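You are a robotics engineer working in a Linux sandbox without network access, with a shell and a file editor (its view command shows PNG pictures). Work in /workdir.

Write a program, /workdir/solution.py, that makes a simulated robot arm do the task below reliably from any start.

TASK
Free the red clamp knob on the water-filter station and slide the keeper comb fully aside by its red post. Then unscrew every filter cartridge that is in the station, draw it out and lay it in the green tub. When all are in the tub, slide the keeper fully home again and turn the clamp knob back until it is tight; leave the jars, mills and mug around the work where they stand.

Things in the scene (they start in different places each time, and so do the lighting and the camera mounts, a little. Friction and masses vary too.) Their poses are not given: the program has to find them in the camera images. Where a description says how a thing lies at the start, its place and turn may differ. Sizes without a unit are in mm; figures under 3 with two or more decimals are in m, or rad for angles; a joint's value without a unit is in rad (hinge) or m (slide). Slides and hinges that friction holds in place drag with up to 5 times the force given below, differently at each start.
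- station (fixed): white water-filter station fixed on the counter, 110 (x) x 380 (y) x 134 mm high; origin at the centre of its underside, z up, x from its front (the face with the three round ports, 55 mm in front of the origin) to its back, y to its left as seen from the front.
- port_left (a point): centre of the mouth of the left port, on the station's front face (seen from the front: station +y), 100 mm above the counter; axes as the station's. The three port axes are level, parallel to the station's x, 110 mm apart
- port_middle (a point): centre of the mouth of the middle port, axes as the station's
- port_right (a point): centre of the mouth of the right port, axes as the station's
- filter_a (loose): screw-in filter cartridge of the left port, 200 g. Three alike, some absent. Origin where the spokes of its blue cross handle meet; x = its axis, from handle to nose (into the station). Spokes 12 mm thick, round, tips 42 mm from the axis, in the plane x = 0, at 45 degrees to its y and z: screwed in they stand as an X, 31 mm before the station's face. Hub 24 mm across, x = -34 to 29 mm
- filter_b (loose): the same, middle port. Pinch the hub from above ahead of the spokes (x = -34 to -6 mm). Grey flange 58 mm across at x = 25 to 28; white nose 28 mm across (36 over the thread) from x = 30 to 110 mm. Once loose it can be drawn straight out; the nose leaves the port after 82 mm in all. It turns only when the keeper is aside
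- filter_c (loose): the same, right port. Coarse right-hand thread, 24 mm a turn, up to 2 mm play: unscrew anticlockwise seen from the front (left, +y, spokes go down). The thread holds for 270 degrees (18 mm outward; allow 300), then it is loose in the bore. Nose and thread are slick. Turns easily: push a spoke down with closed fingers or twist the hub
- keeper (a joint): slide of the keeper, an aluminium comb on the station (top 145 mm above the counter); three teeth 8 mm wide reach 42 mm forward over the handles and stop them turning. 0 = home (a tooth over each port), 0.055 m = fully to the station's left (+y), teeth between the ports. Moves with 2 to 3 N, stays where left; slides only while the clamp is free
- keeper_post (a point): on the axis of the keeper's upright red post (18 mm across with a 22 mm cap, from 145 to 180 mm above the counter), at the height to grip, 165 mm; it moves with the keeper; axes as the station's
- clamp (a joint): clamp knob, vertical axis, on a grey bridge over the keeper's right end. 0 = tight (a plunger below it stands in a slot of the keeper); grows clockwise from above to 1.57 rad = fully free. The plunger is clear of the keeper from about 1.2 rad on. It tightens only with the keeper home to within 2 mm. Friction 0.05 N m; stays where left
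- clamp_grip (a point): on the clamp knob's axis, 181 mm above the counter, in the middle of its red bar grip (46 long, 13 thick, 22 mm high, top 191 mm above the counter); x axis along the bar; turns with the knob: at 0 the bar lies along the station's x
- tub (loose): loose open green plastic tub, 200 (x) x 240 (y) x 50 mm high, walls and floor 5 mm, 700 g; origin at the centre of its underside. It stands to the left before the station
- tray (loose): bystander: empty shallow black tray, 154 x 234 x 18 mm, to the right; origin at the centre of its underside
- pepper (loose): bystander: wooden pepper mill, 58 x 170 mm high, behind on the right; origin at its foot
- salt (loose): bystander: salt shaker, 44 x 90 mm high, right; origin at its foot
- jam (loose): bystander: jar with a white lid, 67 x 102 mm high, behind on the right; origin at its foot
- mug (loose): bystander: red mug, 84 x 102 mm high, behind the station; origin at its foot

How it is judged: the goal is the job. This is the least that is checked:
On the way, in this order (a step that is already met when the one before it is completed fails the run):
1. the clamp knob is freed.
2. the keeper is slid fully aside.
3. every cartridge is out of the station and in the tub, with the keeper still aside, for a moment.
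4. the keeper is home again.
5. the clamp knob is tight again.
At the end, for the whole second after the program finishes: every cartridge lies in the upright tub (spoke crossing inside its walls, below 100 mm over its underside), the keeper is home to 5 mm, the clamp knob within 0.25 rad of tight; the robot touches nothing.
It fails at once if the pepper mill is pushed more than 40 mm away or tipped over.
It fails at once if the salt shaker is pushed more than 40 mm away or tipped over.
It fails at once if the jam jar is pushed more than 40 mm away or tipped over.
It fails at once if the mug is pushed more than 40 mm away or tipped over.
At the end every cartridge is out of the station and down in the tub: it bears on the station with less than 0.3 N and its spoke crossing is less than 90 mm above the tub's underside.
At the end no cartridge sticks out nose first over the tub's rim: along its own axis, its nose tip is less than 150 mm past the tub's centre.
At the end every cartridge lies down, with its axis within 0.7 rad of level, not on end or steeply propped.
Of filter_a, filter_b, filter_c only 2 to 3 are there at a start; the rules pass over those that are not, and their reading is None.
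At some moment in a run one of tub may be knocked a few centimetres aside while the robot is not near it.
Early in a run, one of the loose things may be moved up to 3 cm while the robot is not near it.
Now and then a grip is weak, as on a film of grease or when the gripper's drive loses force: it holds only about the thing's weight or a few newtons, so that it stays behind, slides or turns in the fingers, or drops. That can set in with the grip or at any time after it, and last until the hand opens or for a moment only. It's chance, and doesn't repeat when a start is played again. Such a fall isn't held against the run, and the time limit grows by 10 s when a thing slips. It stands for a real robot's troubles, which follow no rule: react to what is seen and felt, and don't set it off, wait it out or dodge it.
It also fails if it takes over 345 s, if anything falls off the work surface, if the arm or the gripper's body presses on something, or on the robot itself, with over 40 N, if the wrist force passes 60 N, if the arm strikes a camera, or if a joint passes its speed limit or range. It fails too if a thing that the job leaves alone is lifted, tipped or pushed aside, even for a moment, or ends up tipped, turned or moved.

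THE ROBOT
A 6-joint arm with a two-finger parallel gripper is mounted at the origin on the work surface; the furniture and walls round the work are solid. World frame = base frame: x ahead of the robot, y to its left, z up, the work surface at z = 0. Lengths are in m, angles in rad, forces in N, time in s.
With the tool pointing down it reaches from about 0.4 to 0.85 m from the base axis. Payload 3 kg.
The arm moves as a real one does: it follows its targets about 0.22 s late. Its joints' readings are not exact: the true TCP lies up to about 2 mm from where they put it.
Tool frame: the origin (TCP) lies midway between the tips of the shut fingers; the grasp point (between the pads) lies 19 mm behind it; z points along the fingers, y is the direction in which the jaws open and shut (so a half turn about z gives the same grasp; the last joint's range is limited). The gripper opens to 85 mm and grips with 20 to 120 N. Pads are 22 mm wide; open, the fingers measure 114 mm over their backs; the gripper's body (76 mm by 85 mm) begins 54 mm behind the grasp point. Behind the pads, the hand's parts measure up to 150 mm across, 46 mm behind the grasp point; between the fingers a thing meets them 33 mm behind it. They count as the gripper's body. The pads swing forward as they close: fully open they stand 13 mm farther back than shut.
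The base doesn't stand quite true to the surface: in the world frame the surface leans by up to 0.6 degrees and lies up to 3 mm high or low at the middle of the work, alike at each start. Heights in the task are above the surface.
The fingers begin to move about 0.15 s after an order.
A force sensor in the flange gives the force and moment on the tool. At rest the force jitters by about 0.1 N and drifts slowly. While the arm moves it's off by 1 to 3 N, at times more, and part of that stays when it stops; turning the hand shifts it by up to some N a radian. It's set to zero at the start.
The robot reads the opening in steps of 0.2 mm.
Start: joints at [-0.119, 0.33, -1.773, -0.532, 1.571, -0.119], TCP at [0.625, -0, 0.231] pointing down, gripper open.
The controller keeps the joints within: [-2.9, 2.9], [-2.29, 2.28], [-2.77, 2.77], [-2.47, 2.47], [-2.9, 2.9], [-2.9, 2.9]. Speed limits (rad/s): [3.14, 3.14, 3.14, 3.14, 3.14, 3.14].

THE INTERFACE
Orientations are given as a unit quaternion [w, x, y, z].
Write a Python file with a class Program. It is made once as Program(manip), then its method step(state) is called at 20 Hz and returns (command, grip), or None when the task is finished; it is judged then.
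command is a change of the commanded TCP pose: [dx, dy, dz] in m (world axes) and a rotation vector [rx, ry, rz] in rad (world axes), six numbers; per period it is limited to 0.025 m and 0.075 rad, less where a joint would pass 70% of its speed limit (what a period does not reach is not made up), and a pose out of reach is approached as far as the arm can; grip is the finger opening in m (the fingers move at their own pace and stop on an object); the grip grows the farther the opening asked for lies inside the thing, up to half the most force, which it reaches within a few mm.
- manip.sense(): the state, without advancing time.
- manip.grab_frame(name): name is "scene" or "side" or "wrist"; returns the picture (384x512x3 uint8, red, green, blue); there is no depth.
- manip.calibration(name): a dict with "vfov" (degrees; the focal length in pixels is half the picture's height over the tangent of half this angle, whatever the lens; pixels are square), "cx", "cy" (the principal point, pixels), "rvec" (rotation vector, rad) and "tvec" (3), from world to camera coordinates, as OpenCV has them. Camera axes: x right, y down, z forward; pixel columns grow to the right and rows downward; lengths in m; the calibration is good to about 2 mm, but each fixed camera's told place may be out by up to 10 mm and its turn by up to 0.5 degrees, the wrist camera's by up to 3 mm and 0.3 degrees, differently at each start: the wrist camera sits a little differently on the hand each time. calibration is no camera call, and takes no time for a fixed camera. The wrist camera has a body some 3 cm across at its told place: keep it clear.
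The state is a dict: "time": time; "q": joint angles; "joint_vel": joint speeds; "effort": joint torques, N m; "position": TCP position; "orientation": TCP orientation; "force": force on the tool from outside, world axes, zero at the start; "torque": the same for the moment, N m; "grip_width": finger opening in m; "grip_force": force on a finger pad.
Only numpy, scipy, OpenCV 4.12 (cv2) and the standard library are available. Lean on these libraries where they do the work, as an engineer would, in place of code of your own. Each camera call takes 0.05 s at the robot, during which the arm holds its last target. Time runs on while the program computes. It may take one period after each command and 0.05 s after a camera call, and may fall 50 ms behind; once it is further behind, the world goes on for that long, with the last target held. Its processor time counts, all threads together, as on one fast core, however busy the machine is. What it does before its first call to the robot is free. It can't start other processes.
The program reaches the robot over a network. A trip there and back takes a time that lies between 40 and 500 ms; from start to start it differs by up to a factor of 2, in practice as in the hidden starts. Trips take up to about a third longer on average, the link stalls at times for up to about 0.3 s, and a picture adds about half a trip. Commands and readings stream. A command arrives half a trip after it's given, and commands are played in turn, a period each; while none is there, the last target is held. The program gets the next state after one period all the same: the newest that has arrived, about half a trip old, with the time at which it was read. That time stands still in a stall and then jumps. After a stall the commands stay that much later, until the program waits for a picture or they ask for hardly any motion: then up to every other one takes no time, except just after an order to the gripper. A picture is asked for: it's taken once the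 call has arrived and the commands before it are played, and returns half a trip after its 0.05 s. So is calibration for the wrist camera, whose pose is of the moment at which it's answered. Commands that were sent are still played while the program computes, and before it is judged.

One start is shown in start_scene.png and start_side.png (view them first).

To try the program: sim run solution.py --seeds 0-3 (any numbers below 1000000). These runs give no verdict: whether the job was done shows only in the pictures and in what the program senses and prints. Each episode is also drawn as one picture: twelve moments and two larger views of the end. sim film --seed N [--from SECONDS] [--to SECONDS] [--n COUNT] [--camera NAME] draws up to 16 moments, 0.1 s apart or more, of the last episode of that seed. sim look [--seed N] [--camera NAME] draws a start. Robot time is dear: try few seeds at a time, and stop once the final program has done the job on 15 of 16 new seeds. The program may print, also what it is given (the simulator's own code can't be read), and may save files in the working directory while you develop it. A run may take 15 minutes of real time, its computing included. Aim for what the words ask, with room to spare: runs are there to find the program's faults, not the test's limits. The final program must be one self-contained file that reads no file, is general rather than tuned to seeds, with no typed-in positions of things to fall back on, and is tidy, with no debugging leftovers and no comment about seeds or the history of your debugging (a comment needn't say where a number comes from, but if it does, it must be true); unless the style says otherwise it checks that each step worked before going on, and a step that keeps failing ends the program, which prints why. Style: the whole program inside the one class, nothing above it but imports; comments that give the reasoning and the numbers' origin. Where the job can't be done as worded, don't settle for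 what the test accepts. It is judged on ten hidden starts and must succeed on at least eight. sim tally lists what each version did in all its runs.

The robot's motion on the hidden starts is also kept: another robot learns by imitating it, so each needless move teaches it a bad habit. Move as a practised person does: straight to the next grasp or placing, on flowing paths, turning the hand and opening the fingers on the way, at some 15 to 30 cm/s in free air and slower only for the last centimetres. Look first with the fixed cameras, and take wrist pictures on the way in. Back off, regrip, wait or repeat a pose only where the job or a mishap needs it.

View /workdir/start_scene.png

View /workdir/start_side.png

```bash
cd /workdir; ls -la; sim --help; nproc; python3 -c "import cv2,scipy,numpy;print(cv2.__version__,scipy.__version__,numpy.__version__)"; pip list 2>/dev/null
```

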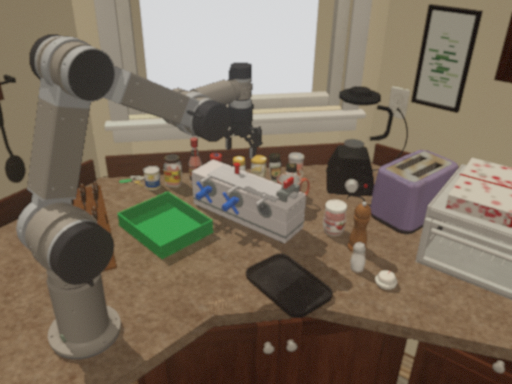

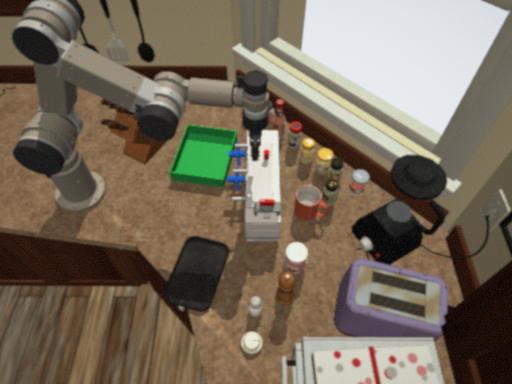

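```text
total 588
drwxr-xr-x  3 agent agent   4096 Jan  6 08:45 .
drwxr-xr-x 23 root  root    4096 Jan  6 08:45 ..
drwxr-xr-x  2 agent agent   4096 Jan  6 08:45 pics
-rw-r--r--  1 agent agent 274246 Jan  1  1970 start_scene.png
-rw-r--r--  1 agent agent 312762 Jan  1  1970 start_side.png
usage: sim [-h] {run,look,film,tally} ...

positional arguments:
  {run,look,film,tally}

options:
  -h, --help            show this help message and exit
4
4.12.0 1.16.1 2.3.5
```

```bash
cd /workdir; for c in run look film tally; do sim $c --help; done; ls pics; sim tally
```

```text
usage: sim run [-h] [--seeds SEEDS] [--film] program

positional arguments:
  program

options:
  -h, --help     show this help message and exit
  --seeds SEEDS
  --film
usage: sim look [-h] [--seed SEED] [--camera CAMERA]

options:
  -h, --help       show this help message and exit
  --seed SEED
  --camera CAMERA
usage: sim film [-h] [--seed SEED] [--from START] [--to STOP] [--n N]
                [--camera CAMERA]

options:
  -h, --help       show this help message and exit
  --seed SEED
  --from START
  --to STOP
  --n N
  --camera CAMERA
usage: sim tally [-h] [program]

positional arguments:
  program

options:
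  -h, --help  show this help message and exit
no runs yet
```

```bash
cd /workdir; for s in 0 1 2 3; do sim look --seed $s; done; sim look --seed 0 --camera wrist; ls -la pics
```

```text
picture: /workdir/pics/look_1.png
picture: /workdir/pics/look_2.png
picture: /workdir/pics/look_3.png
picture: /workdir/pics/look_4.png
picture: /workdir/pics/look_5.png
total 1396
drwxr-xr-x 2 agent agent   4096 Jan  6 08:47 .
drwxr-xr-x 3 agent agent   4096 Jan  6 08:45 ..
-rw-r--r-- 1 agent agent 282802 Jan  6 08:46 look_1.png
-rw-r--r-- 1 agent agent 282900 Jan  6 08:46 look_2.png
-rw-r--r-- 1 agent agent 287205 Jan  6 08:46 look_3.png
-rw-r--r-- 1 agent agent 290137 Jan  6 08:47 look_4.png
-rw-r--r-- 1 agent agent 265855 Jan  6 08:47 look_5.png
```

```bash
cd /workdir; python3 -c "
import cv2,numpy as np
ims=[cv2.imread(f'pics/look_{i}.png') for i in range(1,6)]
print([i.shape for i in ims])
cv2.imwrite('m.png',np.vstack([np.hstack(ims[:2]),np.hstack(ims[2:4])]))"
```

View /workdir/m.png

View /workdir/pics/look_5.png

```text
[(384, 512, 3), (384, 512, 3), (384, 512, 3), (384, 512, 3), (384, 512, 3)]
```

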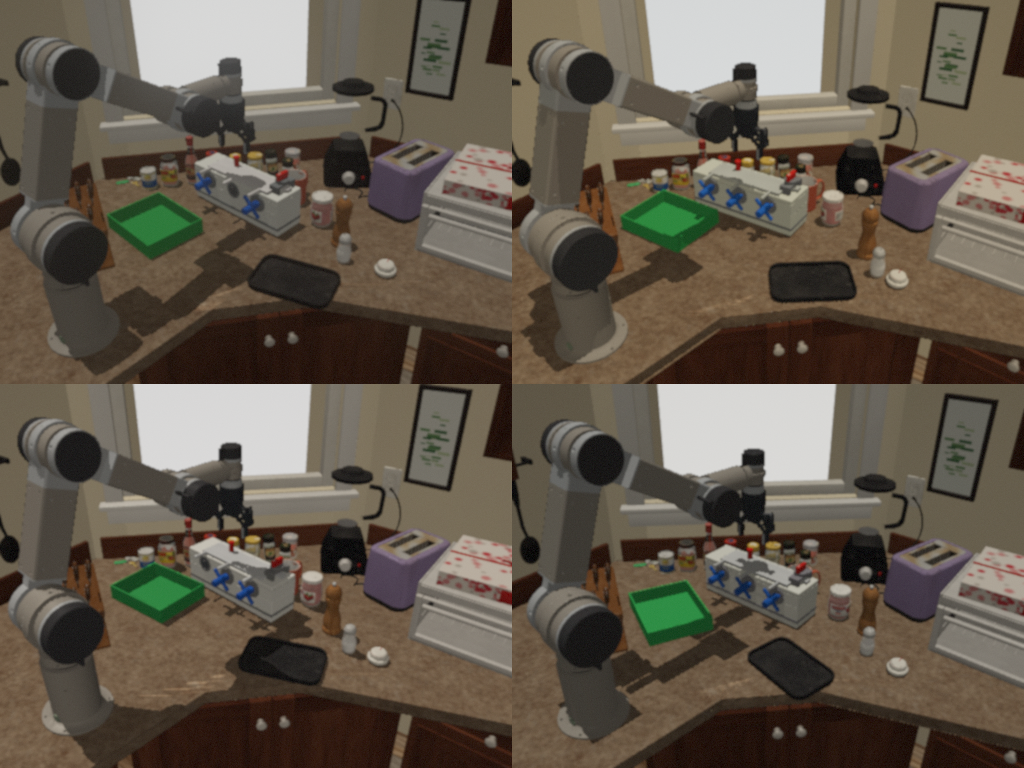

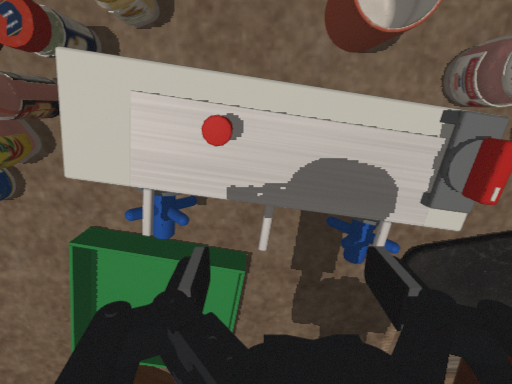

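```bash
cd /workdir; mkdir -p d; cat > probe.py <<'E'
import numpy as np, pickle, time, os
class Program:
    def __init__(s,m):
        s.m=m
    def step(s,st):
        d={'st':st}
        print(st)
        for n in ('scene','side','wrist'):
            d[n]=s.m.grab_frame(n); print(n,s.m.sense()['time'])
            d[n+'_c']=s.m.calibration(n); print(d[n+'_c'],s.m.sense()['time'])
        k=len([f for f in os.listdir('/workdir/d') if f.startswith('p')])
        pickle.dump(d,open(f'/workdir/d/p{k}_{int(d["side"].sum())%1000}.pkl','wb'))
        return None
E
time sim run probe.py --seeds 0-7; ls d
```

```text
seed 0: ran (2.02 s)
  peaks (forces smoothed over 0.04 s; joint_speed as a share of its limit): {'wrist_N': 0.02, 'joint_speed': 0.0}
  printed:
    {'time': 0.0, 'q': array([-0.11900376,  0.33038369, -1.7732783 , -0.53167075,  1.570799  ,
           -0.11900424]), 'joint_vel': array([ 0.00167633, -0.00096918, -0.00340431, -0.00099648, -0.00248187,
           -0.00016087]), 'effort': array([ 1.65210663e-02, -4.91464907e+01,  2.30300192e+01, -5.69050376e+00,
           -4.64680116e-03,  1.96000499e-02]), 'position': array([6.24760918e-01, 1.71931678e-05, 2.30730715e-01]), 'orientation': array([-7.22597644e-05,  9.99999822e-01,  2.38176096e-07, -5.93069405e-04]), 'force': array([0., 0., 0.]), 'torque': array([-4.05021894e-05, -5.69878744e-04,  3.44725579e-04]), 'grip_force': 0.0, 'grip_width': 0.085462}
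    scene 0.1417
    {'vfov': 41.769538423830895, 'cx': 252.72047522816612, 'cy': 188.6837206329742, 'rvec': array([ 1.89494144, -1.00158769,  0.53236851]), 'tvec': array([-0.41550838,  0.35739093,  1.24927196])} 0.1417
    side 0.3833
    {'vfov': 51.11613560100114, 'cx': 257.82572145334836, 'cy': 184.48692240506307, 'rvec': array([ 2.5219208 , -0.05667873, -0.01241988]), 'tvec': array([-0.62458489,  0.04831689,  1.44508731])} 0.3833
    wrist 0.575
    {'vfov': 71.13112453948271, 'cx': 254.0738654346078, 'cy': 192.60696666986303, 'rvec': array([-2.0521026 ,  2.04998064,  0.32822736]), 'tvec': array([0.0172291 , 0.55342723, 0.57365683])} 0.6583
seed 1: ran (1.82 s)
  peaks (forces smoothed over 0.04 s; joint_speed as a share of its limit): {'wrist_N': 0.02, 'joint_speed': 0.0}
  printed:
    {'time': 0.0, 'q': array([-0.11900173,  0.33038555, -1.77328113, -0.53167278,  1.57079958,
           -0.11899886]), 'joint_vel': array([-0.00059301,  0.00063055, -0.0029203 ,  0.00023274,  0.00383299,
            0.00270252]), 'effort': array([ 2.71553367e-02, -4.92107961e+01,  2.30542903e+01, -5.68322111e+00,
            4.95430742e-02,  4.56511040e-02]), 'position': array([6.24760217e-01, 1.86774877e-05, 2.30728603e-01]), 'orientation': array([-7.27012065e-05,  9.99999821e-01, -1.43325306e-06, -5.94362752e-04]), 'force': array([0., 0., 0.]), 'torque': array([0.00660522, 0.00440323, 0.00248892]), 'grip_force': 0.0, 'grip_width': 0.085462}
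    scene 0.1083
    {'vfov': 41.769538423830895, 'cx': 252.72047522816612, 'cy': 188.6837206329742, 'rvec': array([ 1.9081318 , -0.97255624,  0.55340788]), 'tvec': array([-0.42263076,  0.36287355,  1.22374707])} 0.1083
    side 0.2833
    {'vfov': 51.11613560100114, 'cx': 257.82572145334836, 'cy': 184.48692240506307, 'rvec': array([ 2.55080549, -0.01563045, -0.01284718]), 'tvec': array([-0.62941939,  0.00582632,  1.46840108])} 0.2833
    wrist 0.4167
    {'vfov': 71.13112453948271, 'cx': 254.0738654346078, 'cy': 192.60696666986303, 'rvec': array([-2.05210235,  2.04998085,  0.32822745]), 'tvec': array([0.01722971, 0.55342711, 0.57365744])} 0.4917
seed 2: ran (1.98 s)
  peaks (forces smoothed over 0.04 s; joint_speed as a share of its limit): {'wrist_N': 0.02, 'joint_speed': 0.0}
  printed:
    {'time': 0.0, 'q': array([-0.11899899,  0.33038562, -1.77327983, -0.53167094,  1.57079737,
           -0.11899723]), 'joint_vel': array([-0.00100225, -0.00141835,  0.00196888,  0.00155334,  0.00224288,
           -0.00257388]), 'effort': array([ 1.66972340e-02, -4.92540229e+01,  2.30281028e+01, -5.69148137e+00,
           -1.97085429e-04, -3.53399664e-02]), 'position': array([6.24760244e-01, 1.98778352e-05, 2.30728793e-01]), 'orientation': array([-7.16377851e-05,  9.99999821e-01, -8.80201684e-07, -5.94789900e-04]), 'force': array([0., 0., 0.]), 'torque': array([-0.0001014 ,  0.00095959,  0.00072362]), 'grip_force': 0.0, 'grip_width': 0.085462}
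    scene 0.2333
    {'vfov': 41.769538423830895, 'cx': 252.72047522816612, 'cy': 188.6837206329742, 'rvec': array([ 1.91613179, -0.97055209,  0.55460383]), 'tvec': array([-0.42418428,  0.34423156,  1.25368106])} 0.2333
    side 0.3917
    {'vfov': 51.11613560100114, 'cx': 257.82572145334836, 'cy': 184.48692240506307, 'rvec': array([ 2.50877529e+00, -3.96362829e-02, -1.52325642e-03]), 'tvec': array([-0.6543289 ,  0.07240225,  1.45633109])} 0.3917
    wrist 0.5583
    {'vfov': 71.13112453948271, 'cx': 254.0738654346078, 'cy': 192.60696666986303, 'rvec': array([-2.05210251,  2.04998051,  0.32822747]), 'tvec': array([0.01722979, 0.5534258 , 0.57365812])} 0.6417
seed 3: ran (1.89 s)
  peaks (forces smoothed over 0.04 s; joint_speed as a share of its limit): {'wrist_N': 0.02, 'joint_speed': 0.0}
  printed:
    {'time': 0.0, 'q': array([-0.11900096,  0.33038525, -1.77328186, -0.53167117,  1.57080231,
           -0.11899993]), 'joint_vel': array([-0.00154268,  0.0016917 ,  0.00024116,  0.00220659, -0.00039386,
           -0.00180323]), 'effort': array([-2.43467223e-02, -4.93266481e+01,  2.30170550e+01, -5.63646451e+00,
            2.29438624e-02, -7.04802371e-03]), 'position': array([6.24759665e-01, 1.98458909e-05, 2.30728052e-01]), 'orientation': array([-7.41793781e-05,  9.99999820e-01, -5.16663978e-07, -5.95207567e-04]), 'force': array([0., 0., 0.]), 'torque': array([-0.00519992,  0.00081445,  0.00396403]), 'grip_force': 0.0, 'grip_width': 0.085462}
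    scene 0.1333
    {'vfov': 41.769538423830895, 'cx': 252.72047522816612, 'cy': 188.6837206329742, 'rvec': array([ 1.9348882 , -0.93209556,  0.56589288]), 'tvec': array([-0.42082918,  0.34467976,  1.2450846 ])} 0.1333
    side 0.3
    {'vfov': 51.11613560100114, 'cx': 257.82572145334836, 'cy': 184.48692240506307, 'rvec': array([ 2.52681444, -0.01604424,  0.02422529]), 'tvec': array([-0.65024587,  0.02925237,  1.44736665])} 0.3
    wrist 0.4833
    {'vfov': 71.13112453948271, 'cx': 254.0738654346078, 'cy': 192.60696666986303, 'rvec': array([-2.05210234,  2.04998047,  0.3282276 ]), 'tvec': array([0.01722926, 0.55342679, 0.57365714])} 0.5583
seed 4: ran (1.8 s)
  peaks (forces smoothed over 0.04 s; joint_speed as a share of its limit): {'wrist_N': 0.02, 'joint_speed': 0.0}
  printed:
    {'time': 0.0, 'q': array([-0.11900125,  0.33038563, -1.7732804 , -0.53166954,  1.5708    ,
           -0.11900007]), 'joint_vel': array([-0.00032335,  0.00082915, -0.0010514 , -0.00109551, -0.00126022,
            0.00061975]), 'effort': array([ 8.14502239e-03, -4.92920718e+01,  2.30168354e+01, -5.67203439e+00,
           -4.40532206e-02, -2.68507668e-02]), 'position': array([6.24759778e-01, 1.91260524e-05, 2.30728170e-01]), 'orientation': array([-7.30652223e-05,  9.99999820e-01, -5.89407356e-07, -5.95620340e-04]), 'force': array([0., 0., 0.]), 'torque': array([ 0.00092243, -0.00172524,  0.00807329]), 'grip_force': 0.0, 'grip_width': 0.085462}
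    scene 0.125
    {'vfov': 41.769538423830895, 'cx': 252.72047522816612, 'cy': 188.6837206329742, 'rvec': array([ 1.93361389, -0.98118183,  0.55209556]), 'tvec': array([-0.42230321,  0.34968282,  1.24543639])} 0.125
    side 0.2583
    {'vfov': 51.11613560100114, 'cx': 257.82572145334836, 'cy': 184.48692240506307, 'rvec': array([ 2.53532479, -0.01468017,  0.01239732]), 'tvec': array([-0.64445541,  0.02488166,  1.45748776])} 0.2583
    wrist 0.3917
    {'vfov': 71.13112453948271, 'cx': 254.0738654346078, 'cy': 192.60696666986303, 'rvec': array([-2.05210248,  2.0499805 ,  0.32822764]), 'tvec': array([0.0172299 , 0.55342733, 0.57365753])} 0.475
seed 5: ran (2.07 s)
  peaks (forces smoothed over 0.04 s; joint_speed as a share of its limit): {'wrist_N': 0.02, 'joint_speed': 0.0}
  printed:
    {'time': 0.0, 'q': array([-0.11900081,  0.33038348, -1.77328093, -0.53167427,  1.57080039,
           -0.11900263]), 'joint_vel': array([ 0.00092703,  0.00351544, -0.00171787, -0.00255967,  0.00126584,
           -0.00021246]), 'effort': array([ 1.29956797e-02, -4.93819499e+01,  2.29677173e+01, -5.64943192e+00,
           -5.72150191e-02,  2.28151226e-02]), 'position': array([6.24760747e-01, 1.93722520e-05, 2.30730336e-01]), 'orientation': array([-7.28803081e-05,  9.99999822e-01,  9.06236339e-07, -5.92442872e-04]), 'force': array([0., 0., 0.]), 'torque': array([-0.00776966, -0.00273268, -0.00066286]), 'grip_force': 0.0, 'grip_width': 0.085462}
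    scene 0.1167
    {'vfov': 41.769538423830895, 'cx': 252.72047522816612, 'cy': 188.6837206329742, 'rvec': array([ 1.89287361, -0.98281323,  0.55707887]), 'tvec': array([-0.41264106,  0.378613  ,  1.2189202 ])} 0.1167
    side 0.4833
    {'vfov': 51.11613560100114, 'cx': 257.82572145334836, 'cy': 184.48692240506307, 'rvec': array([ 2.50726777e+00, -2.42119186e-03, -2.00930231e-02]), 'tvec': array([-0.62599992,  0.04922531,  1.46896414])} 0.4833
    wrist 0.6583
    {'vfov': 71.13112453948271, 'cx': 254.0738654346078, 'cy': 192.60696666986303, 'rvec': array([-2.05210239,  2.04998077,  0.32822757]), 'tvec': array([0.0172295 , 0.55342594, 0.57365762])} 0.7417
seed 6: ran (2.05 s)
  peaks (forces smoothed over 0.04 s; joint_speed as a share of its limit): {'wrist_N': 0.02, 'joint_speed': 0.0}
  printed:
    {'time': 0.0, 'q': array([-0.11900394,  0.33038315, -1.773281  , -0.53167205,  1.57079669,
           -0.11899758]), 'joint_vel': array([-0.00173874,  0.0028814 ,  0.00012379, -0.00135462, -0.0007969 ,
            0.00086457]), 'effort': array([-7.10395390e-03, -4.92972476e+01,  2.30248582e+01, -5.62607873e+00,
            4.67349843e-02,  2.19126925e-02]), 'position': array([6.24760132e-01, 1.66447484e-05, 2.30729991e-01]), 'orientation': array([-7.11617022e-05,  9.99999821e-01, -3.17927382e-06, -5.93638623e-04]), 'force': array([0., 0., 0.]), 'torque': array([ 0.000961  , -0.00519958,  0.0035853 ]), 'grip_force': 0.0, 'grip_width': 0.085462}
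    scene 0.1583
    {'vfov': 41.769538423830895, 'cx': 252.72047522816612, 'cy': 188.6837206329742, 'rvec': array([ 1.90497734, -0.98966207,  0.54324134]), 'tvec': array([-0.4090639 ,  0.38729389,  1.23209853])} 0.1583
    side 0.3833
    {'vfov': 51.11613560100114, 'cx': 257.82572145334836, 'cy': 184.48692240506307, 'rvec': array([ 2.51735356, -0.02631747,  0.01331427]), 'tvec': array([-0.64371277,  0.05327449,  1.46056797])} 0.3833
    wrist 0.5917
    {'vfov': 71.13112453948271, 'cx': 254.0738654346078, 'cy': 192.60696666986303, 'rvec': array([-2.05210251,  2.04998056,  0.32822731]), 'tvec': array([0.01722951, 0.5534272 , 0.57365728])} 0.7
seed 7: ran (1.99 s)
  peaks (forces smoothed over 0.04 s; joint_speed as a share of its limit): {'wrist_N': 0.02, 'joint_speed': 0.0}
  printed:
    {'time': 0.0, 'q': array([-0.1190032 ,  0.3303857 , -1.77328144, -0.53167505,  1.57080002,
           -0.11900197]), 'joint_vel': array([-1.27329972e-03,  1.76018771e-04,  5.54173822e-05,  6.64854926e-04,
            2.97554327e-03, -2.05778788e-03]), 'effort': array([ 6.87167254e-03, -4.92419582e+01,  2.29851106e+01, -5.57931149e+00,
           -3.77726716e-02, -6.82134520e-02]), 'position': array([6.24760620e-01, 1.78116487e-05, 2.30728883e-01]), 'orientation': array([-7.28130672e-05,  9.99999821e-01, -6.16211214e-07, -5.93432751e-04]), 'force': array([0., 0., 0.]), 'torque': array([ 0.00612731, -0.00213572, -0.00565737]), 'grip_force': 0.0, 'grip_width': 0.085462}
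    scene 0.1667
    {'vfov': 41.769538423830895, 'cx': 252.72047522816612, 'cy': 188.6837206329742, 'rvec': array([ 1.88048937, -0.99561018,  0.56273901]), 'tvec': array([-0.42325655,  0.37061397,  1.23747433])} 0.1667
    side 0.35
    {'vfov': 51.11613560100114, 'cx': 257.82572145334836, 'cy': 184.48692240506307, 'rvec': array([2.50430862, 0.00462902, 0.00994923]), 'tvec': array([-0.62994832,  0.02834374,  1.45055833])} 0.35
    wrist 0.5417
    {'vfov': 71.13112453948271, 'cx': 254.0738654346078, 'cy': 192.60696666986303, 'rvec': array([-2.05210252,  2.04998051,  0.32822728]), 'tvec': array([0.01723026, 0.55342773, 0.57365781])} 0.6417
8 run
p0_414.pkl
p1_720.pkl
p2_117.pkl
p3_358.pkl
p4_597.pkl
p5_394.pkl
p6_195.pkl
p7_477.pkl

real	0m21.782s
user	0m0.025s
sys	0m0.012s
```

```bash
cd /workdir; cat > ld.py <<'E'
import pickle,glob,cv2,numpy as np
from scipy.spatial.transform import Rotation as Ro
np.set_printoptions(precision=4,suppress=True,linewidth=160)
D=[pickle.load(open(f,'rb')) for f in sorted(glob.glob('/workdir/d/p*.pkl'),key=lambda f:int(f.split('/p')[-1].split('_')[0]))]
def cam(c):
    R=cv2.Rodrigues(c['rvec'])[0]; f=192/np.tan(np.radians(c['vfov'])/2)
    return R,c['tvec'],f,np.array([c['cx'],c['cy']])
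def sv(n,im): cv2.imwrite(n,im[...,::-1])
E
python3 -c "
from ld import *
for n in ('scene','side','wrist'):
    R,t,f,c=cam(D[0][n+'_c']); print(n,-R.T@t,f); print(R)
sv('m.png',np.vstack([np.hstack([d['wrist'] for d in D[i:i+3]]) for i in (0,3,5)]))
sv('m2.png',np.vstack([np.hstack([cv2.resize(d['side'][80:280,130:360],None,fx=2,fy=2,interpolation=cv2.INTER_CUBIC) for d in D[i:i+4]]) for i in (0,4)]))
sv('m3.png',cv2.resize(D[1]['scene'][130:270,100:340],None,fx=6,fy=6,interpolation=cv2.INTER_CUBIC))
"
```

View /workdir/m.png

View /workdir/m2.png

View /workdir/m3.png

```text
scene [-0.4563 -0.8667  0.9211] 503.19963131732027
[[ 0.591  -0.8066 -0.0074]
 [-0.4056 -0.2892 -0.8671]
 [ 0.6972  0.5155 -0.4982]]
side [ 0.638  -0.8183  1.2148] 401.4887031834425
[[ 0.9999 -0.0084 -0.0126]
 [-0.014  -0.8305 -0.5569]
 [-0.0058  0.557  -0.8305]]
wrist [0.7044 0.0174 0.3731] 268.52360062754354
[[ 0.0008 -1.     -0.0012]
 [-0.9504 -0.0012  0.3111]
 [-0.3111  0.0009 -0.9504]]
```

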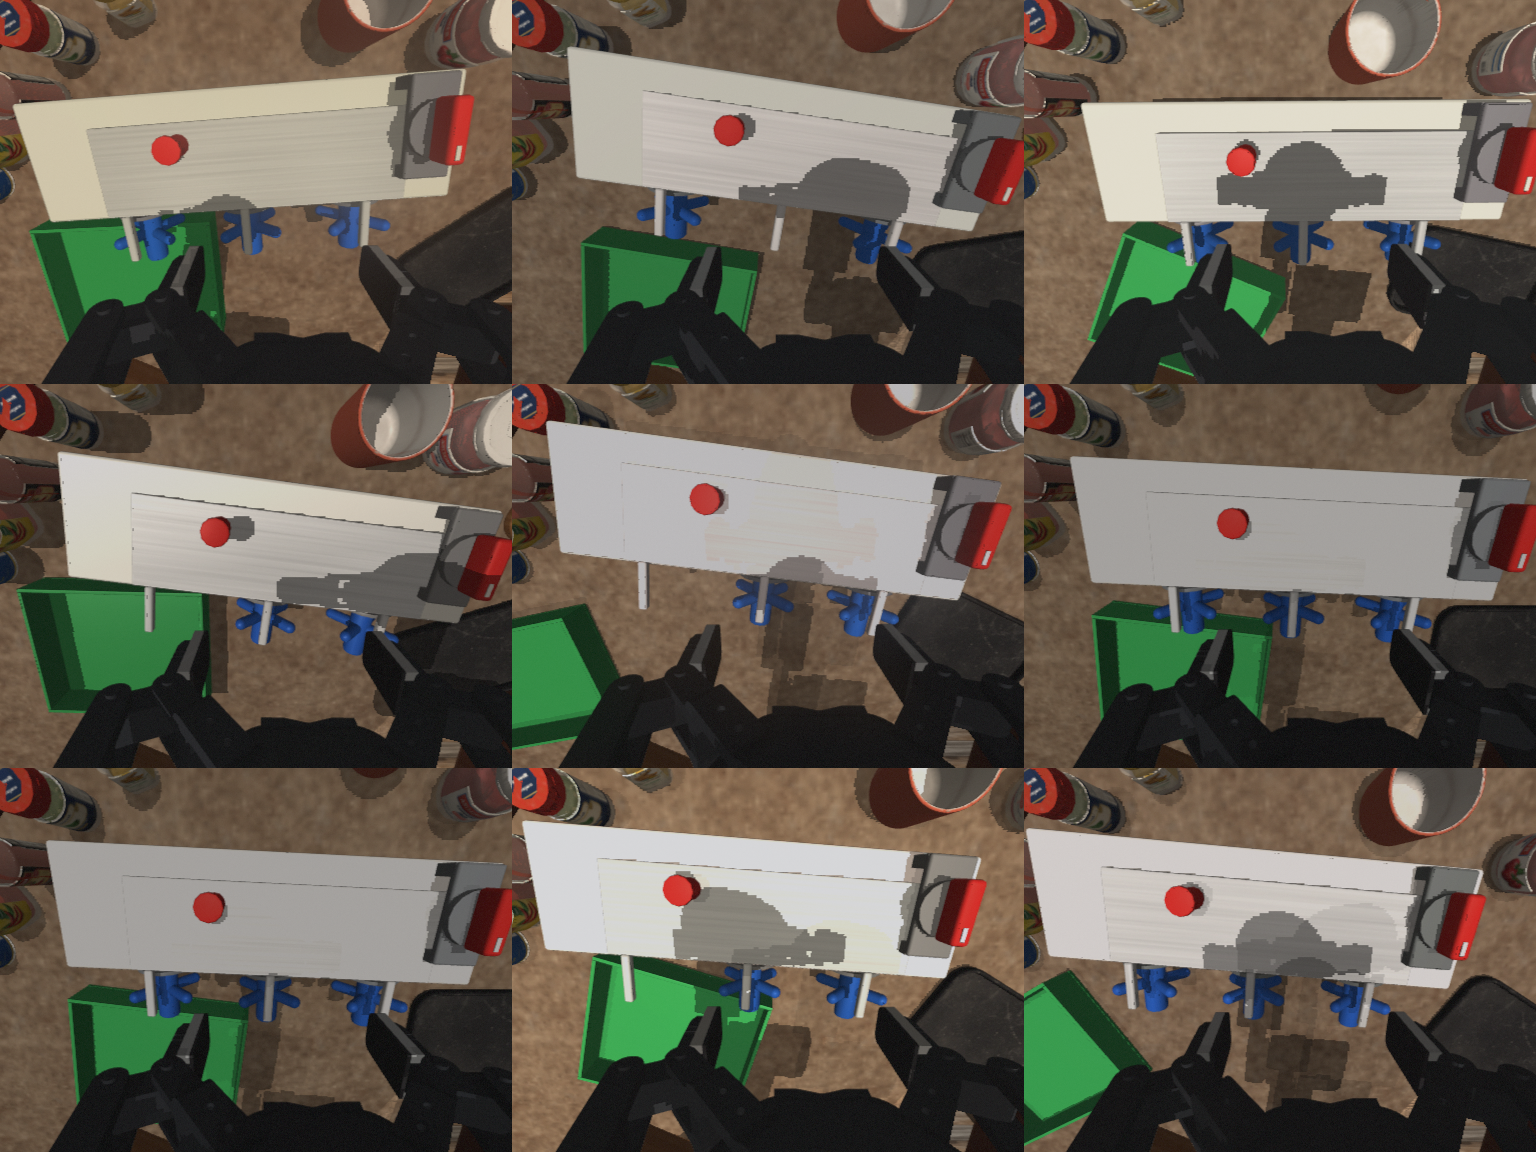

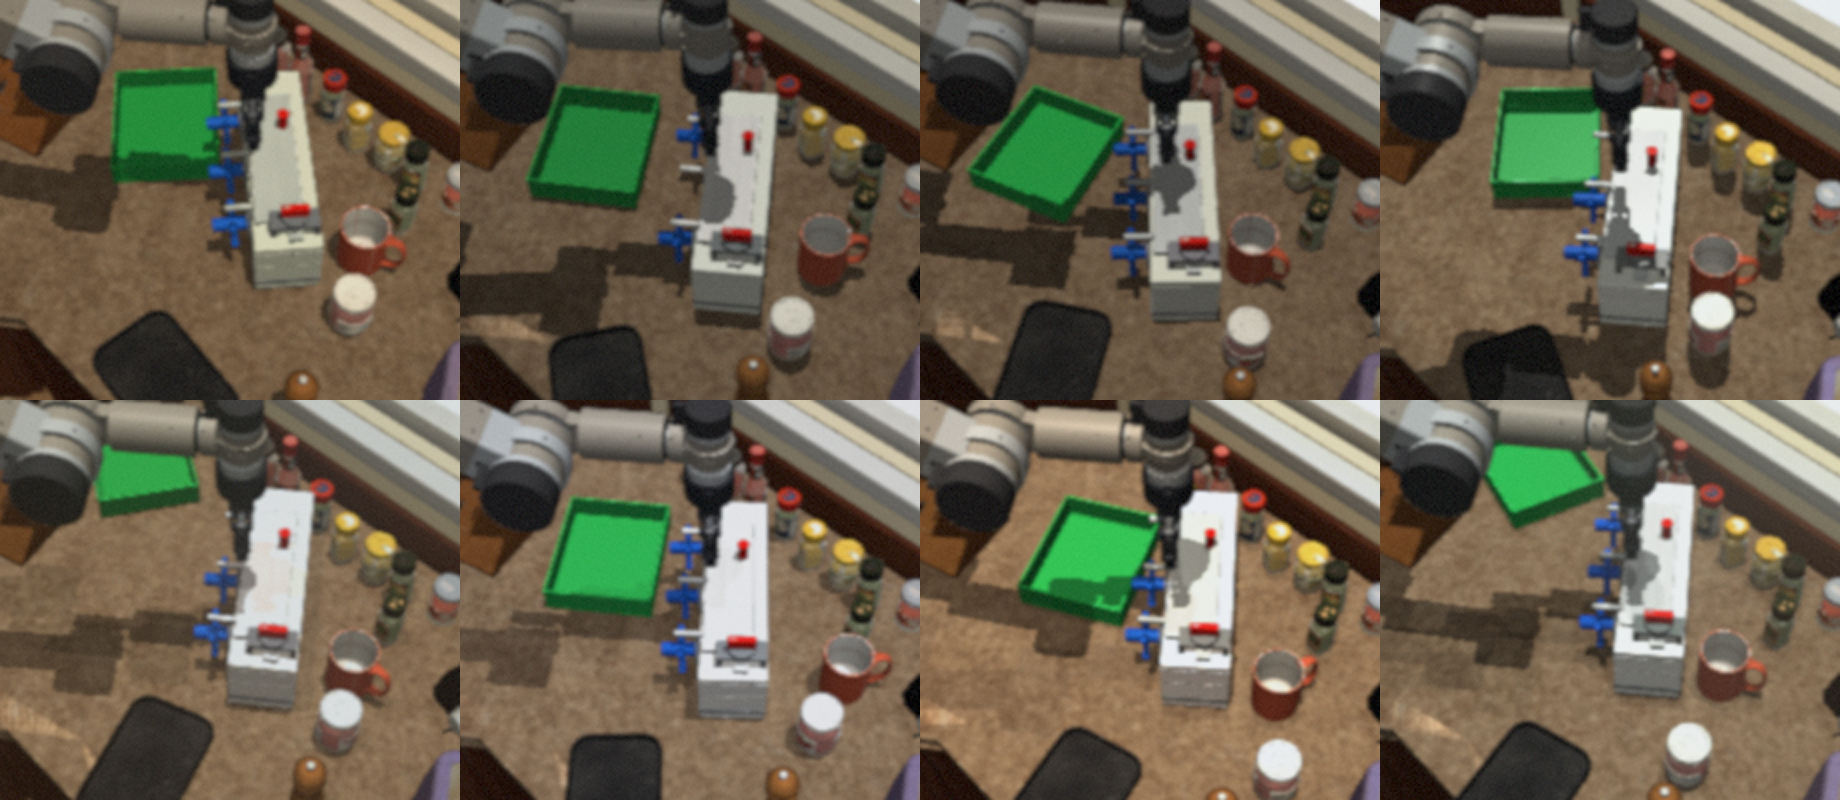

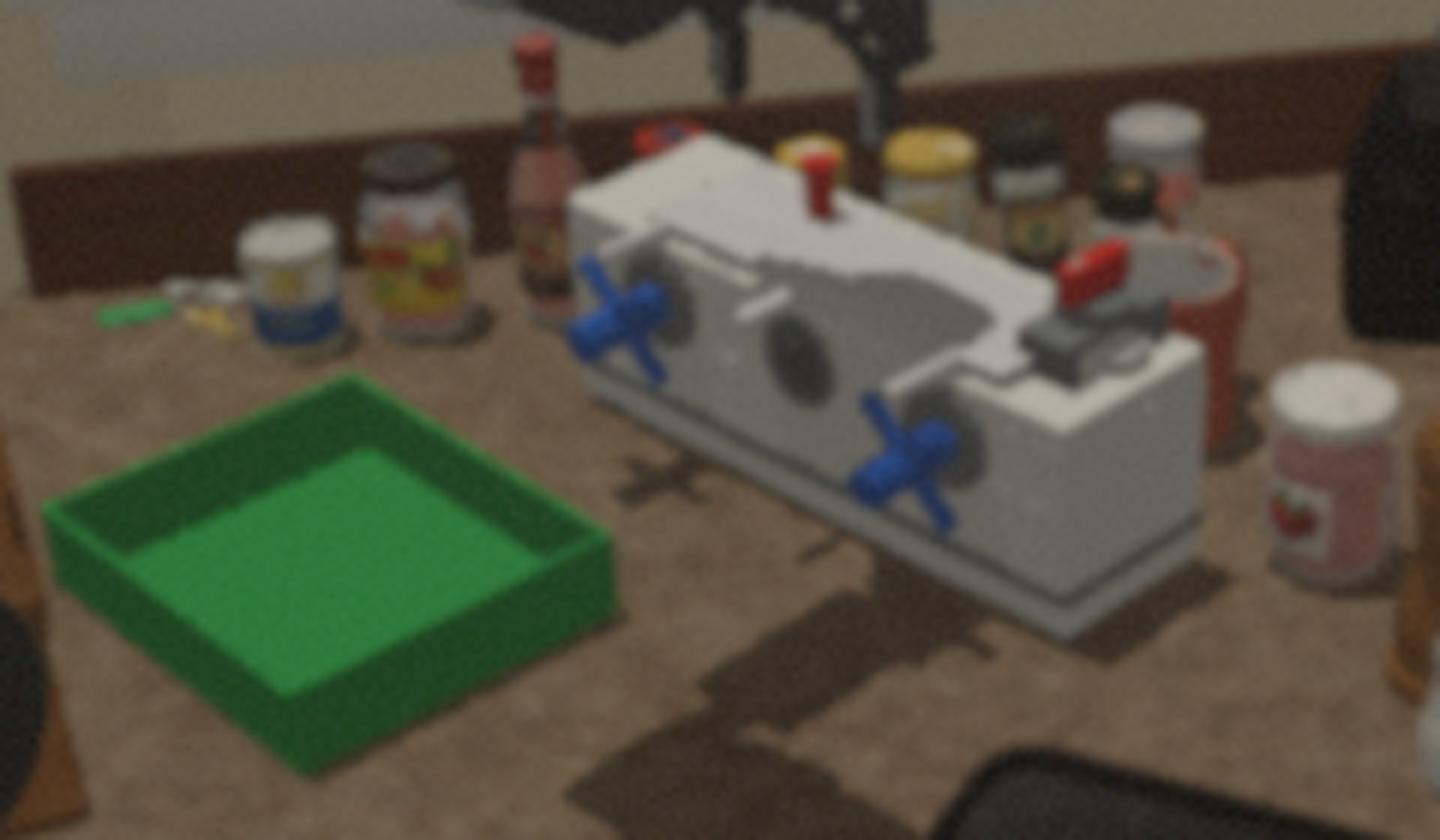

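```bash
cd /workdir; cat > probe2.py <<'E'
import numpy as np, pickle
from scipy.spatial.transform import Rotation as Ro
class Program:
    def __init__(s,m):
        s.m=m; s.g=s.run(); s.log=[]; s.pics=[]; s.grip=0.085
    def step(s,st):
        s.st=st
        r=next(s.g,None)
        s.log.append((st,None if r is None else (s.p.copy(),s.R.as_quat(),s.grip)))
        if r is None: pickle.dump((s.log,s.pics),open('/workdir/d/k.pkl','wb'))
        return r
    def go(s,p,yaw=0,pitch=0,roll=0,T=1.5):
        R=Ro.from_euler('x',roll,degrees=True)*Ro.from_euler('y',-pitch,degrees=True)*Ro.from_euler('z',yaw,degrees=True)*Ro.from_quat([1,0,0,0])
        p0,R0=s.p,s.R; rv=(R*R0.inv()).as_rotvec(); n=int(T*20)
        for i in range(1,n+1):
            u=i/n; u=u*u*(3-2*u)
            pn=p0+(np.array(p)-p0)*u; Rn=Ro.from_rotvec(rv*u)*R0
            c=np.r_[pn-s.p,(Rn*s.R.inv()).as_rotvec()]; s.p,s.R=pn,Rn
            yield c,s.grip
        for i in range(12): yield np.zeros(6),s.grip
        d={n:s.m.grab_frame(n) for n in ('wrist','side','scene')}
        d.update({n+'_c':s.m.calibration(n) for n in ('wrist','side','scene')}); d['st']=s.m.sense()
        s.pics.append(d)
        print(np.round(d['st']['position']-s.p,4),np.round(d['st']['q'],2),np.round(d['st']['force'],1))
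    def run(s):
        s.p=s.st['position'].copy(); s.R=Ro.from_quat(s.st['orientation'],scalar_first=True)
        yield from s.go(s.p,T=0.1)
        yield from s.go([0.64,-0.12,0.24])
        s.grip=0
        yield from s.go([0.66,-0.05,0.25],yaw=-90,T=2)
        yield from s.go([0.56,0.1,0.25],yaw=0,roll=20,T=2)
        yield from s.go([0.54,0.0,0.2],pitch=25,T=1.5)
        s.grip=0.035
        yield from s.go([0.54,-0.1,0.2],pitch=25,roll=-20,T=1.5)
E
sim run probe2.py --seeds 2; python3 -c "
from ld import *
log,P=pickle.load(open('d/k.pkl','rb'))
sv('m.png',np.vstack([np.hstack([d['wrist'] for d in P[i:i+3]]) for i in (0,3)]))
sv('m2.png',np.vstack([np.hstack([d[n] for d in P[2:5]]) for n in ('scene','side')]))
"
```

View /workdir/m.png

View /workdir/m2.png

```text
seed 2: ran (17.2 s)
  peaks (forces smoothed over 0.04 s; joint_speed as a share of its limit): {'wrist_N': 0.86, 'joint_speed': 0.39}
  printed:
    [ 0.0006 -0.0001  0.0006] [-0.12  0.33 -1.77 -0.53  1.57 -0.12] [-0.2 -0.4  0.4]
    [ 0.0002 -0.0001  0.0006] [-0.3   0.38 -1.66 -0.48  1.57 -0.3 ] [ 0.5 -0.4  0.2]
    [0.0003 0.0002 0.0006] [-0.19  0.4  -1.61 -0.43  1.57  1.38] [-2.  -1.5  0.2]
    [ 0.0003 -0.      0.0006] [-0.09  0.15 -1.96 -0.51  1.92 -0.1 ] [ 0.1 -0.5 -0.5]
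    [ 0.0002 -0.      0.0006] [-0.17  0.39 -2.46 -1.71  1.64 -0.15] [-1.  -0.1  0.6]
    [ 0.0002 -0.      0.0006] [-0.23  0.52 -2.44 -1.91  1.37 -0.37] [-0.9  0.8  1.1]
seed 2 drawn, picture: /workdir/pics/film_9_2.png
1 run
```

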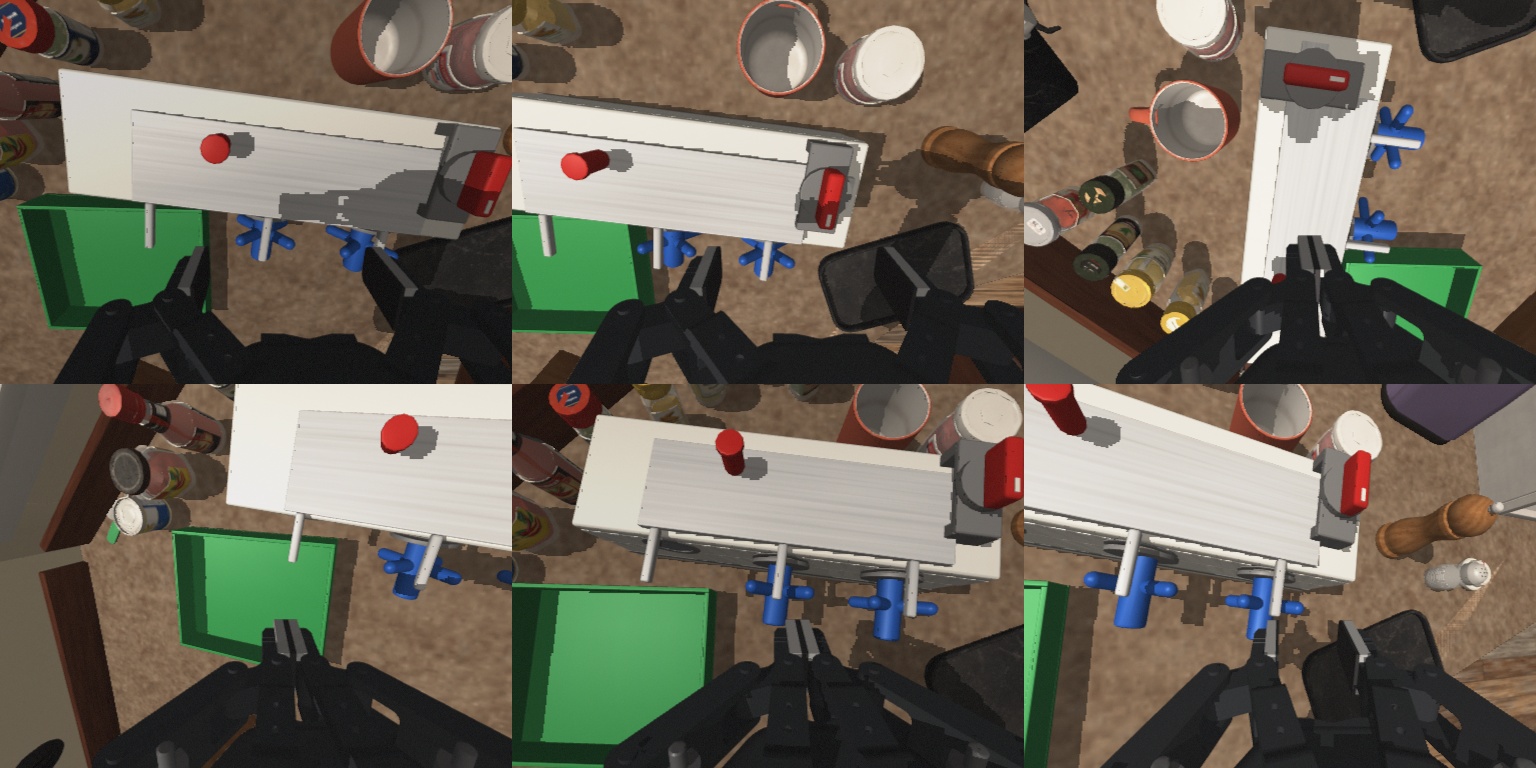

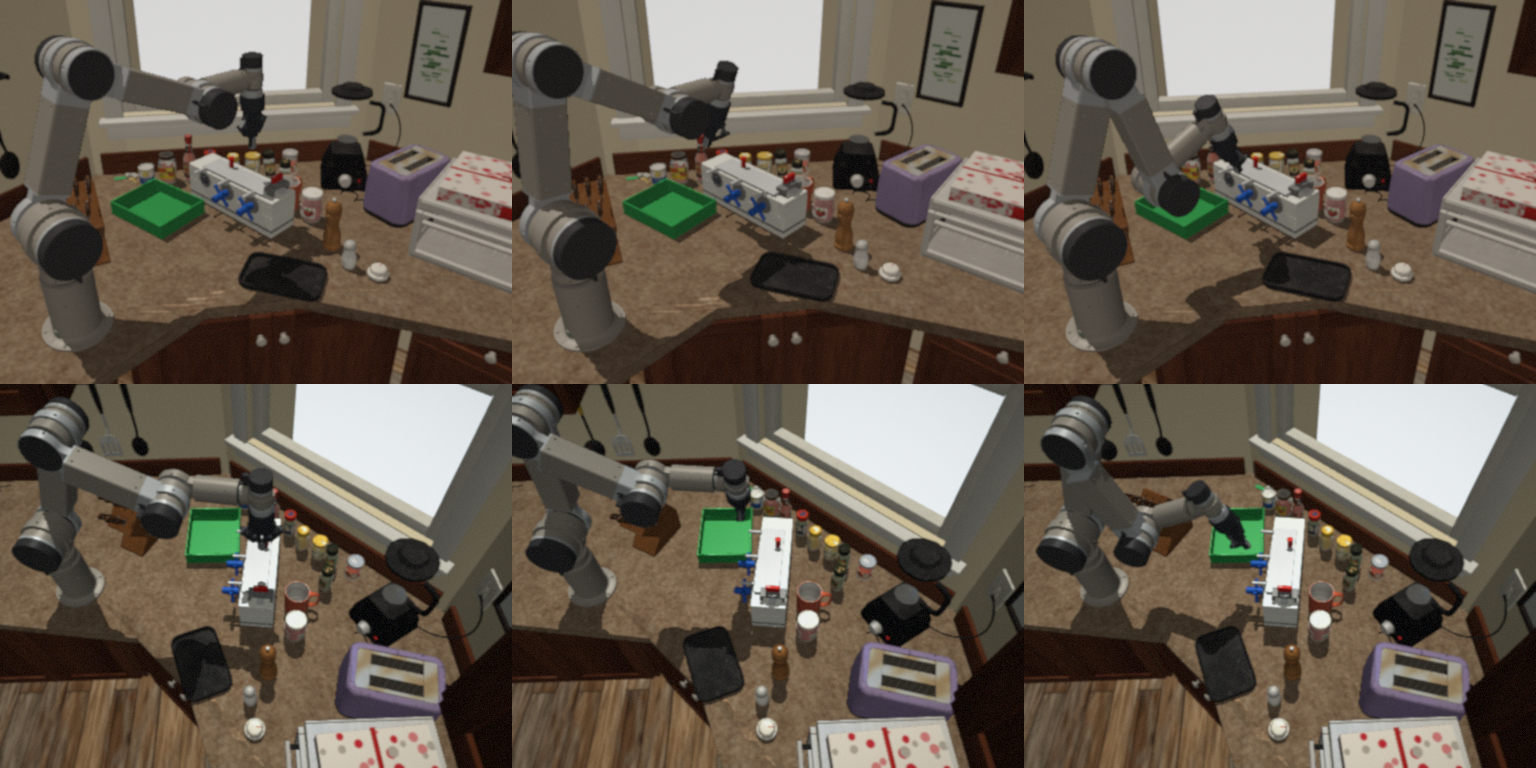

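```bash
cd /workdir; cat > kin.py <<'E'
from ld import *
from scipy.optimize import least_squares
def fk(q,P,al=False):
    h,a2,a3,d4,d5,d6=P
    R=Ro.from_rotvec([0,0,q[0]]); p=np.array([0,0,h]); pts=[p]
    R=R*Ro.from_rotvec([0,q[1],0]); p=p+R.apply([0,0,a2]); pts.append(p)
    R=R*Ro.from_rotvec([0,-q[2],0]); p=p+R.apply([0,0,a3]); pts.append(p)
    R=R*Ro.from_rotvec([0,q[3],0]); p=p+R.apply([0,d4,d5]); pts.append(p)
    R=R*Ro.from_rotvec([0,0,q[4]-np.pi/2]); p=p+R.apply([d6,0,0]); pts.append(p)
    R=R*Ro.from_rotvec([q[5],0,0])*Ro.from_matrix([[0,0,1],[0,-1,0],[1,0,0]])
    return (p,R,pts) if al else (p,R)
if __name__=='__main__':
    log,Pc=pickle.load(open('d/k.pkl','rb'))
    S=[l[0] for l in log][::5]
    def res(P): return np.concatenate([fk(s['q'],P)[0]-s['position'] for s in S])
    r=least_squares(res,[.3,.4,.3,.07,.2,.2]); print(r.x,np.abs(r.fun).max())
    print(max((fk(s['q'],r.x)[1]*Ro.from_quat(s['orientation'],scalar_first=True).inv()).magnitude() for s in S))
    for d in Pc:
        R,t,f,c=cam(d['wrist_c']); Rt=Ro.from_quat(d['st']['orientation'],scalar_first=True).as_matrix()
        print(Rt.T@(-R.T@t-d['st']['position']),Ro.from_matrix(Rt.T@R.T).as_rotvec())
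    for s,c in log[12:60]: print(round(s['time'],3),s['position'],c[0],s['force'])
E
python3 kin.py
```

```text
[0.2755 0.3619 0.3148 0.0742 0.232  0.2269] 8.493258873976117e-11
2.9776182505918737e-13
[ 0.0795 -0.0174 -0.1424] [-0.2466 -0.248   1.5556]
[ 0.0795 -0.0174 -0.1424] [-0.2466 -0.248   1.5556]
[ 0.0795 -0.0174 -0.1424] [-0.2466 -0.248   1.5556]
[ 0.0795 -0.0174 -0.1424] [-0.2466 -0.248   1.5556]
[ 0.0795 -0.0174 -0.1424] [-0.2466 -0.248   1.5556]
[ 0.0795 -0.0174 -0.1424] [-0.2466 -0.248   1.5556]
0.567 [0.6248 0.     0.2307] [0.6248 0.     0.2307] [-0.0176 -0.3727  0.0086]
0.6 [0.6248 0.     0.2307] [0.6248 0.     0.2307] [ 0.1057 -0.1715 -0.3566]
0.658 [0.6248 0.     0.2307] [ 0.6248 -0.0004  0.2308] [ 0.2534  0.0066 -0.0778]
1.333 [ 0.6253 -0.0001  0.2313] [ 0.625  -0.0015  0.2308] [-0.0472 -0.7099  0.1895]
1.392 [ 0.6253 -0.0001  0.2313] [ 0.6252 -0.0033  0.231 ] [-0.17   -0.5026  0.1328]
1.442 [ 0.6254 -0.0001  0.2317] [ 0.6255 -0.0058  0.2312] [ 0.0594 -0.3953 -0.0952]
1.483 [ 0.6254 -0.0001  0.2319] [ 0.6259 -0.0089  0.2314] [ 0.243  -0.8436 -0.1804]
1.542 [ 0.6254 -0.0001  0.232 ] [ 0.6263 -0.0125  0.2317] [-0.0462 -0.8173 -0.0368]
1.575 [ 0.6254 -0.0001  0.232 ] [ 0.6269 -0.0165  0.232 ] [ 0.1177 -0.3258 -0.1363]
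1.642 [ 0.6254 -0.0002  0.232 ] [ 0.6274 -0.021   0.2324] [ 0.3492  0.257  -0.315 ]
1.683 [ 0.6254 -0.0014  0.232 ] [ 0.6281 -0.0259  0.2327] [-0.3933 -0.1015 -0.4344]
1.742 [ 0.6254 -0.004   0.232 ] [ 0.6287 -0.0311  0.2331] [-0.3508 -0.0363 -0.2523]
1.792 [ 0.6254 -0.0069  0.232 ] [ 0.6294 -0.0366  0.2336] [-0.3837  0.1679 -0.5113]
1.833 [ 0.6253 -0.0098  0.232 ] [ 0.6301 -0.0422  0.234 ] [ 0.8133 -0.0678 -0.6709]
1.875 [ 0.6255 -0.013   0.2324] [ 0.6309 -0.0481  0.2344] [-0.3932 -0.4336 -0.4794]
1.942 [ 0.627  -0.0189  0.2346] [ 0.6316 -0.054   0.2349] [-0.8504  0.3574 -0.0624]
1.992 [ 0.6278 -0.0237  0.2357] [ 0.6324 -0.06    0.2354] [-0.7829  0.7347 -0.2317]
2.042 [ 0.6285 -0.0287  0.236 ] [ 0.6331 -0.066   0.2358] [-0.0212 -0.3061 -0.0223]
2.083 [ 0.6291 -0.0329  0.236 ] [ 0.6339 -0.0719  0.2363] [ 0.0394  0.1784 -0.1924]
2.142 [ 0.6299 -0.039   0.2359] [ 0.6346 -0.0778  0.2367] [-0.0777 -0.1518  0.0768]
2.175 [ 0.6304 -0.0425  0.2359] [ 0.6354 -0.0834  0.2372] [0.2351 0.6733 0.0117]
2.225 [ 0.6311 -0.0479  0.236 ] [ 0.636  -0.0889  0.2376] [-0.3468  0.6264 -0.4336]
2.292 [ 0.6321 -0.0553  0.2363] [ 0.6367 -0.0941  0.238 ] [ 0.6962  0.4727 -0.3273]
2.342 [ 0.6329 -0.061   0.2365] [ 0.6373 -0.0989  0.2384] [-0.0312  0.0843 -0.1112]
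2.383 [ 0.6335 -0.0658  0.2368] [ 0.6379 -0.1034  0.2387] [-0.7074 -0.2787 -0.1474]
2.433 [ 0.6342 -0.0713  0.2371] [ 0.6384 -0.1075  0.239 ] [-0.7472  0.0588 -0.4291]
2.483 [ 0.6349 -0.0768  0.2374] [ 0.6389 -0.1111  0.2393] [-0.1029  0.0676 -0.3189]
2.542 [ 0.6357 -0.083   0.2379] [ 0.6393 -0.1142  0.2395] [-0.0176 -0.0256  0.0341]
2.592 [ 0.6363 -0.0881  0.2382] [ 0.6396 -0.1166  0.2397] [0.1019 0.107  0.287 ]
2.625 [ 0.6367 -0.0915  0.2385] [ 0.6398 -0.1185  0.2399] [ 0.1215 -0.6468  0.2141]
2.692 [ 0.6375 -0.0977  0.2389] [ 0.64   -0.1196  0.24  ] [-0.2043 -0.175   0.0938]
2.733 [ 0.638  -0.1013  0.2392] [ 0.64 -0.12  0.24] [ 1.0575  0.4194 -1.1531]
2.792 [ 0.6385 -0.1059  0.2395] [ 0.64 -0.12  0.24] [ 0.1381 -0.1513 -0.9294]
2.833 [ 0.6389 -0.1088  0.2397] [ 0.64 -0.12  0.24] [-0.8576  0.3867 -0.8349]
2.892 [ 0.6393 -0.1123  0.24  ] [ 0.64 -0.12  0.24] [-0.7915  0.2414 -0.7329]
2.942 [ 0.6396 -0.1146  0.2401] [ 0.64 -0.12  0.24] [-0.2465 -0.1207 -0.6617]
2.992 [ 0.6398 -0.1164  0.2403] [ 0.64 -0.12  0.24] [ 0.6631 -0.6034 -0.0118]
3.042 [ 0.6399 -0.1176  0.2404] [ 0.64 -0.12  0.24] [ 0.1086 -0.3909  0.2885]
3.092 [ 0.64   -0.1184  0.2404] [ 0.64 -0.12  0.24] [ 0.3466 -0.0162 -0.1894]
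3.142 [ 0.6401 -0.119   0.2405] [ 0.64 -0.12  0.24] [ 0.0624 -0.5018 -0.0505]
3.183 [ 0.6401 -0.1193  0.2405] [ 0.64 -0.12  0.24] [ 0.3458 -0.1303  0.2381]
3.242 [ 0.6402 -0.1196  0.2405] [ 0.64 -0.12  0.24] [ 0.2049 -0.4073  0.1245]
3.292 [ 0.6402 -0.1197  0.2405] [ 0.64 -0.12  0.24] [ 0.3593 -0.1608  0.1547]
3.325 [ 0.6402 -0.1198  0.2406] [ 0.64 -0.12  0.24] [ 0.3738 -0.3852  0.6613]
3.383 [ 0.6402 -0.1199  0.2406] [ 0.64   -0.1199  0.24  ] [ 0.396  -0.3797  0.3136]
4.058 [ 0.6402 -0.1201  0.2406] [ 0.6401 -0.1195  0.2401] [ 0.5465 -0.2706  0.5681]
4.1 [ 0.6402 -0.1201  0.2406] [ 0.6403 -0.1189  0.2402] [ 0.4664 -0.4886  0.2805]
4.158 [ 0.6402 -0.1201  0.2406] [ 0.6406 -0.118   0.2403] [ 0.1769 -0.128   0.6983]
```

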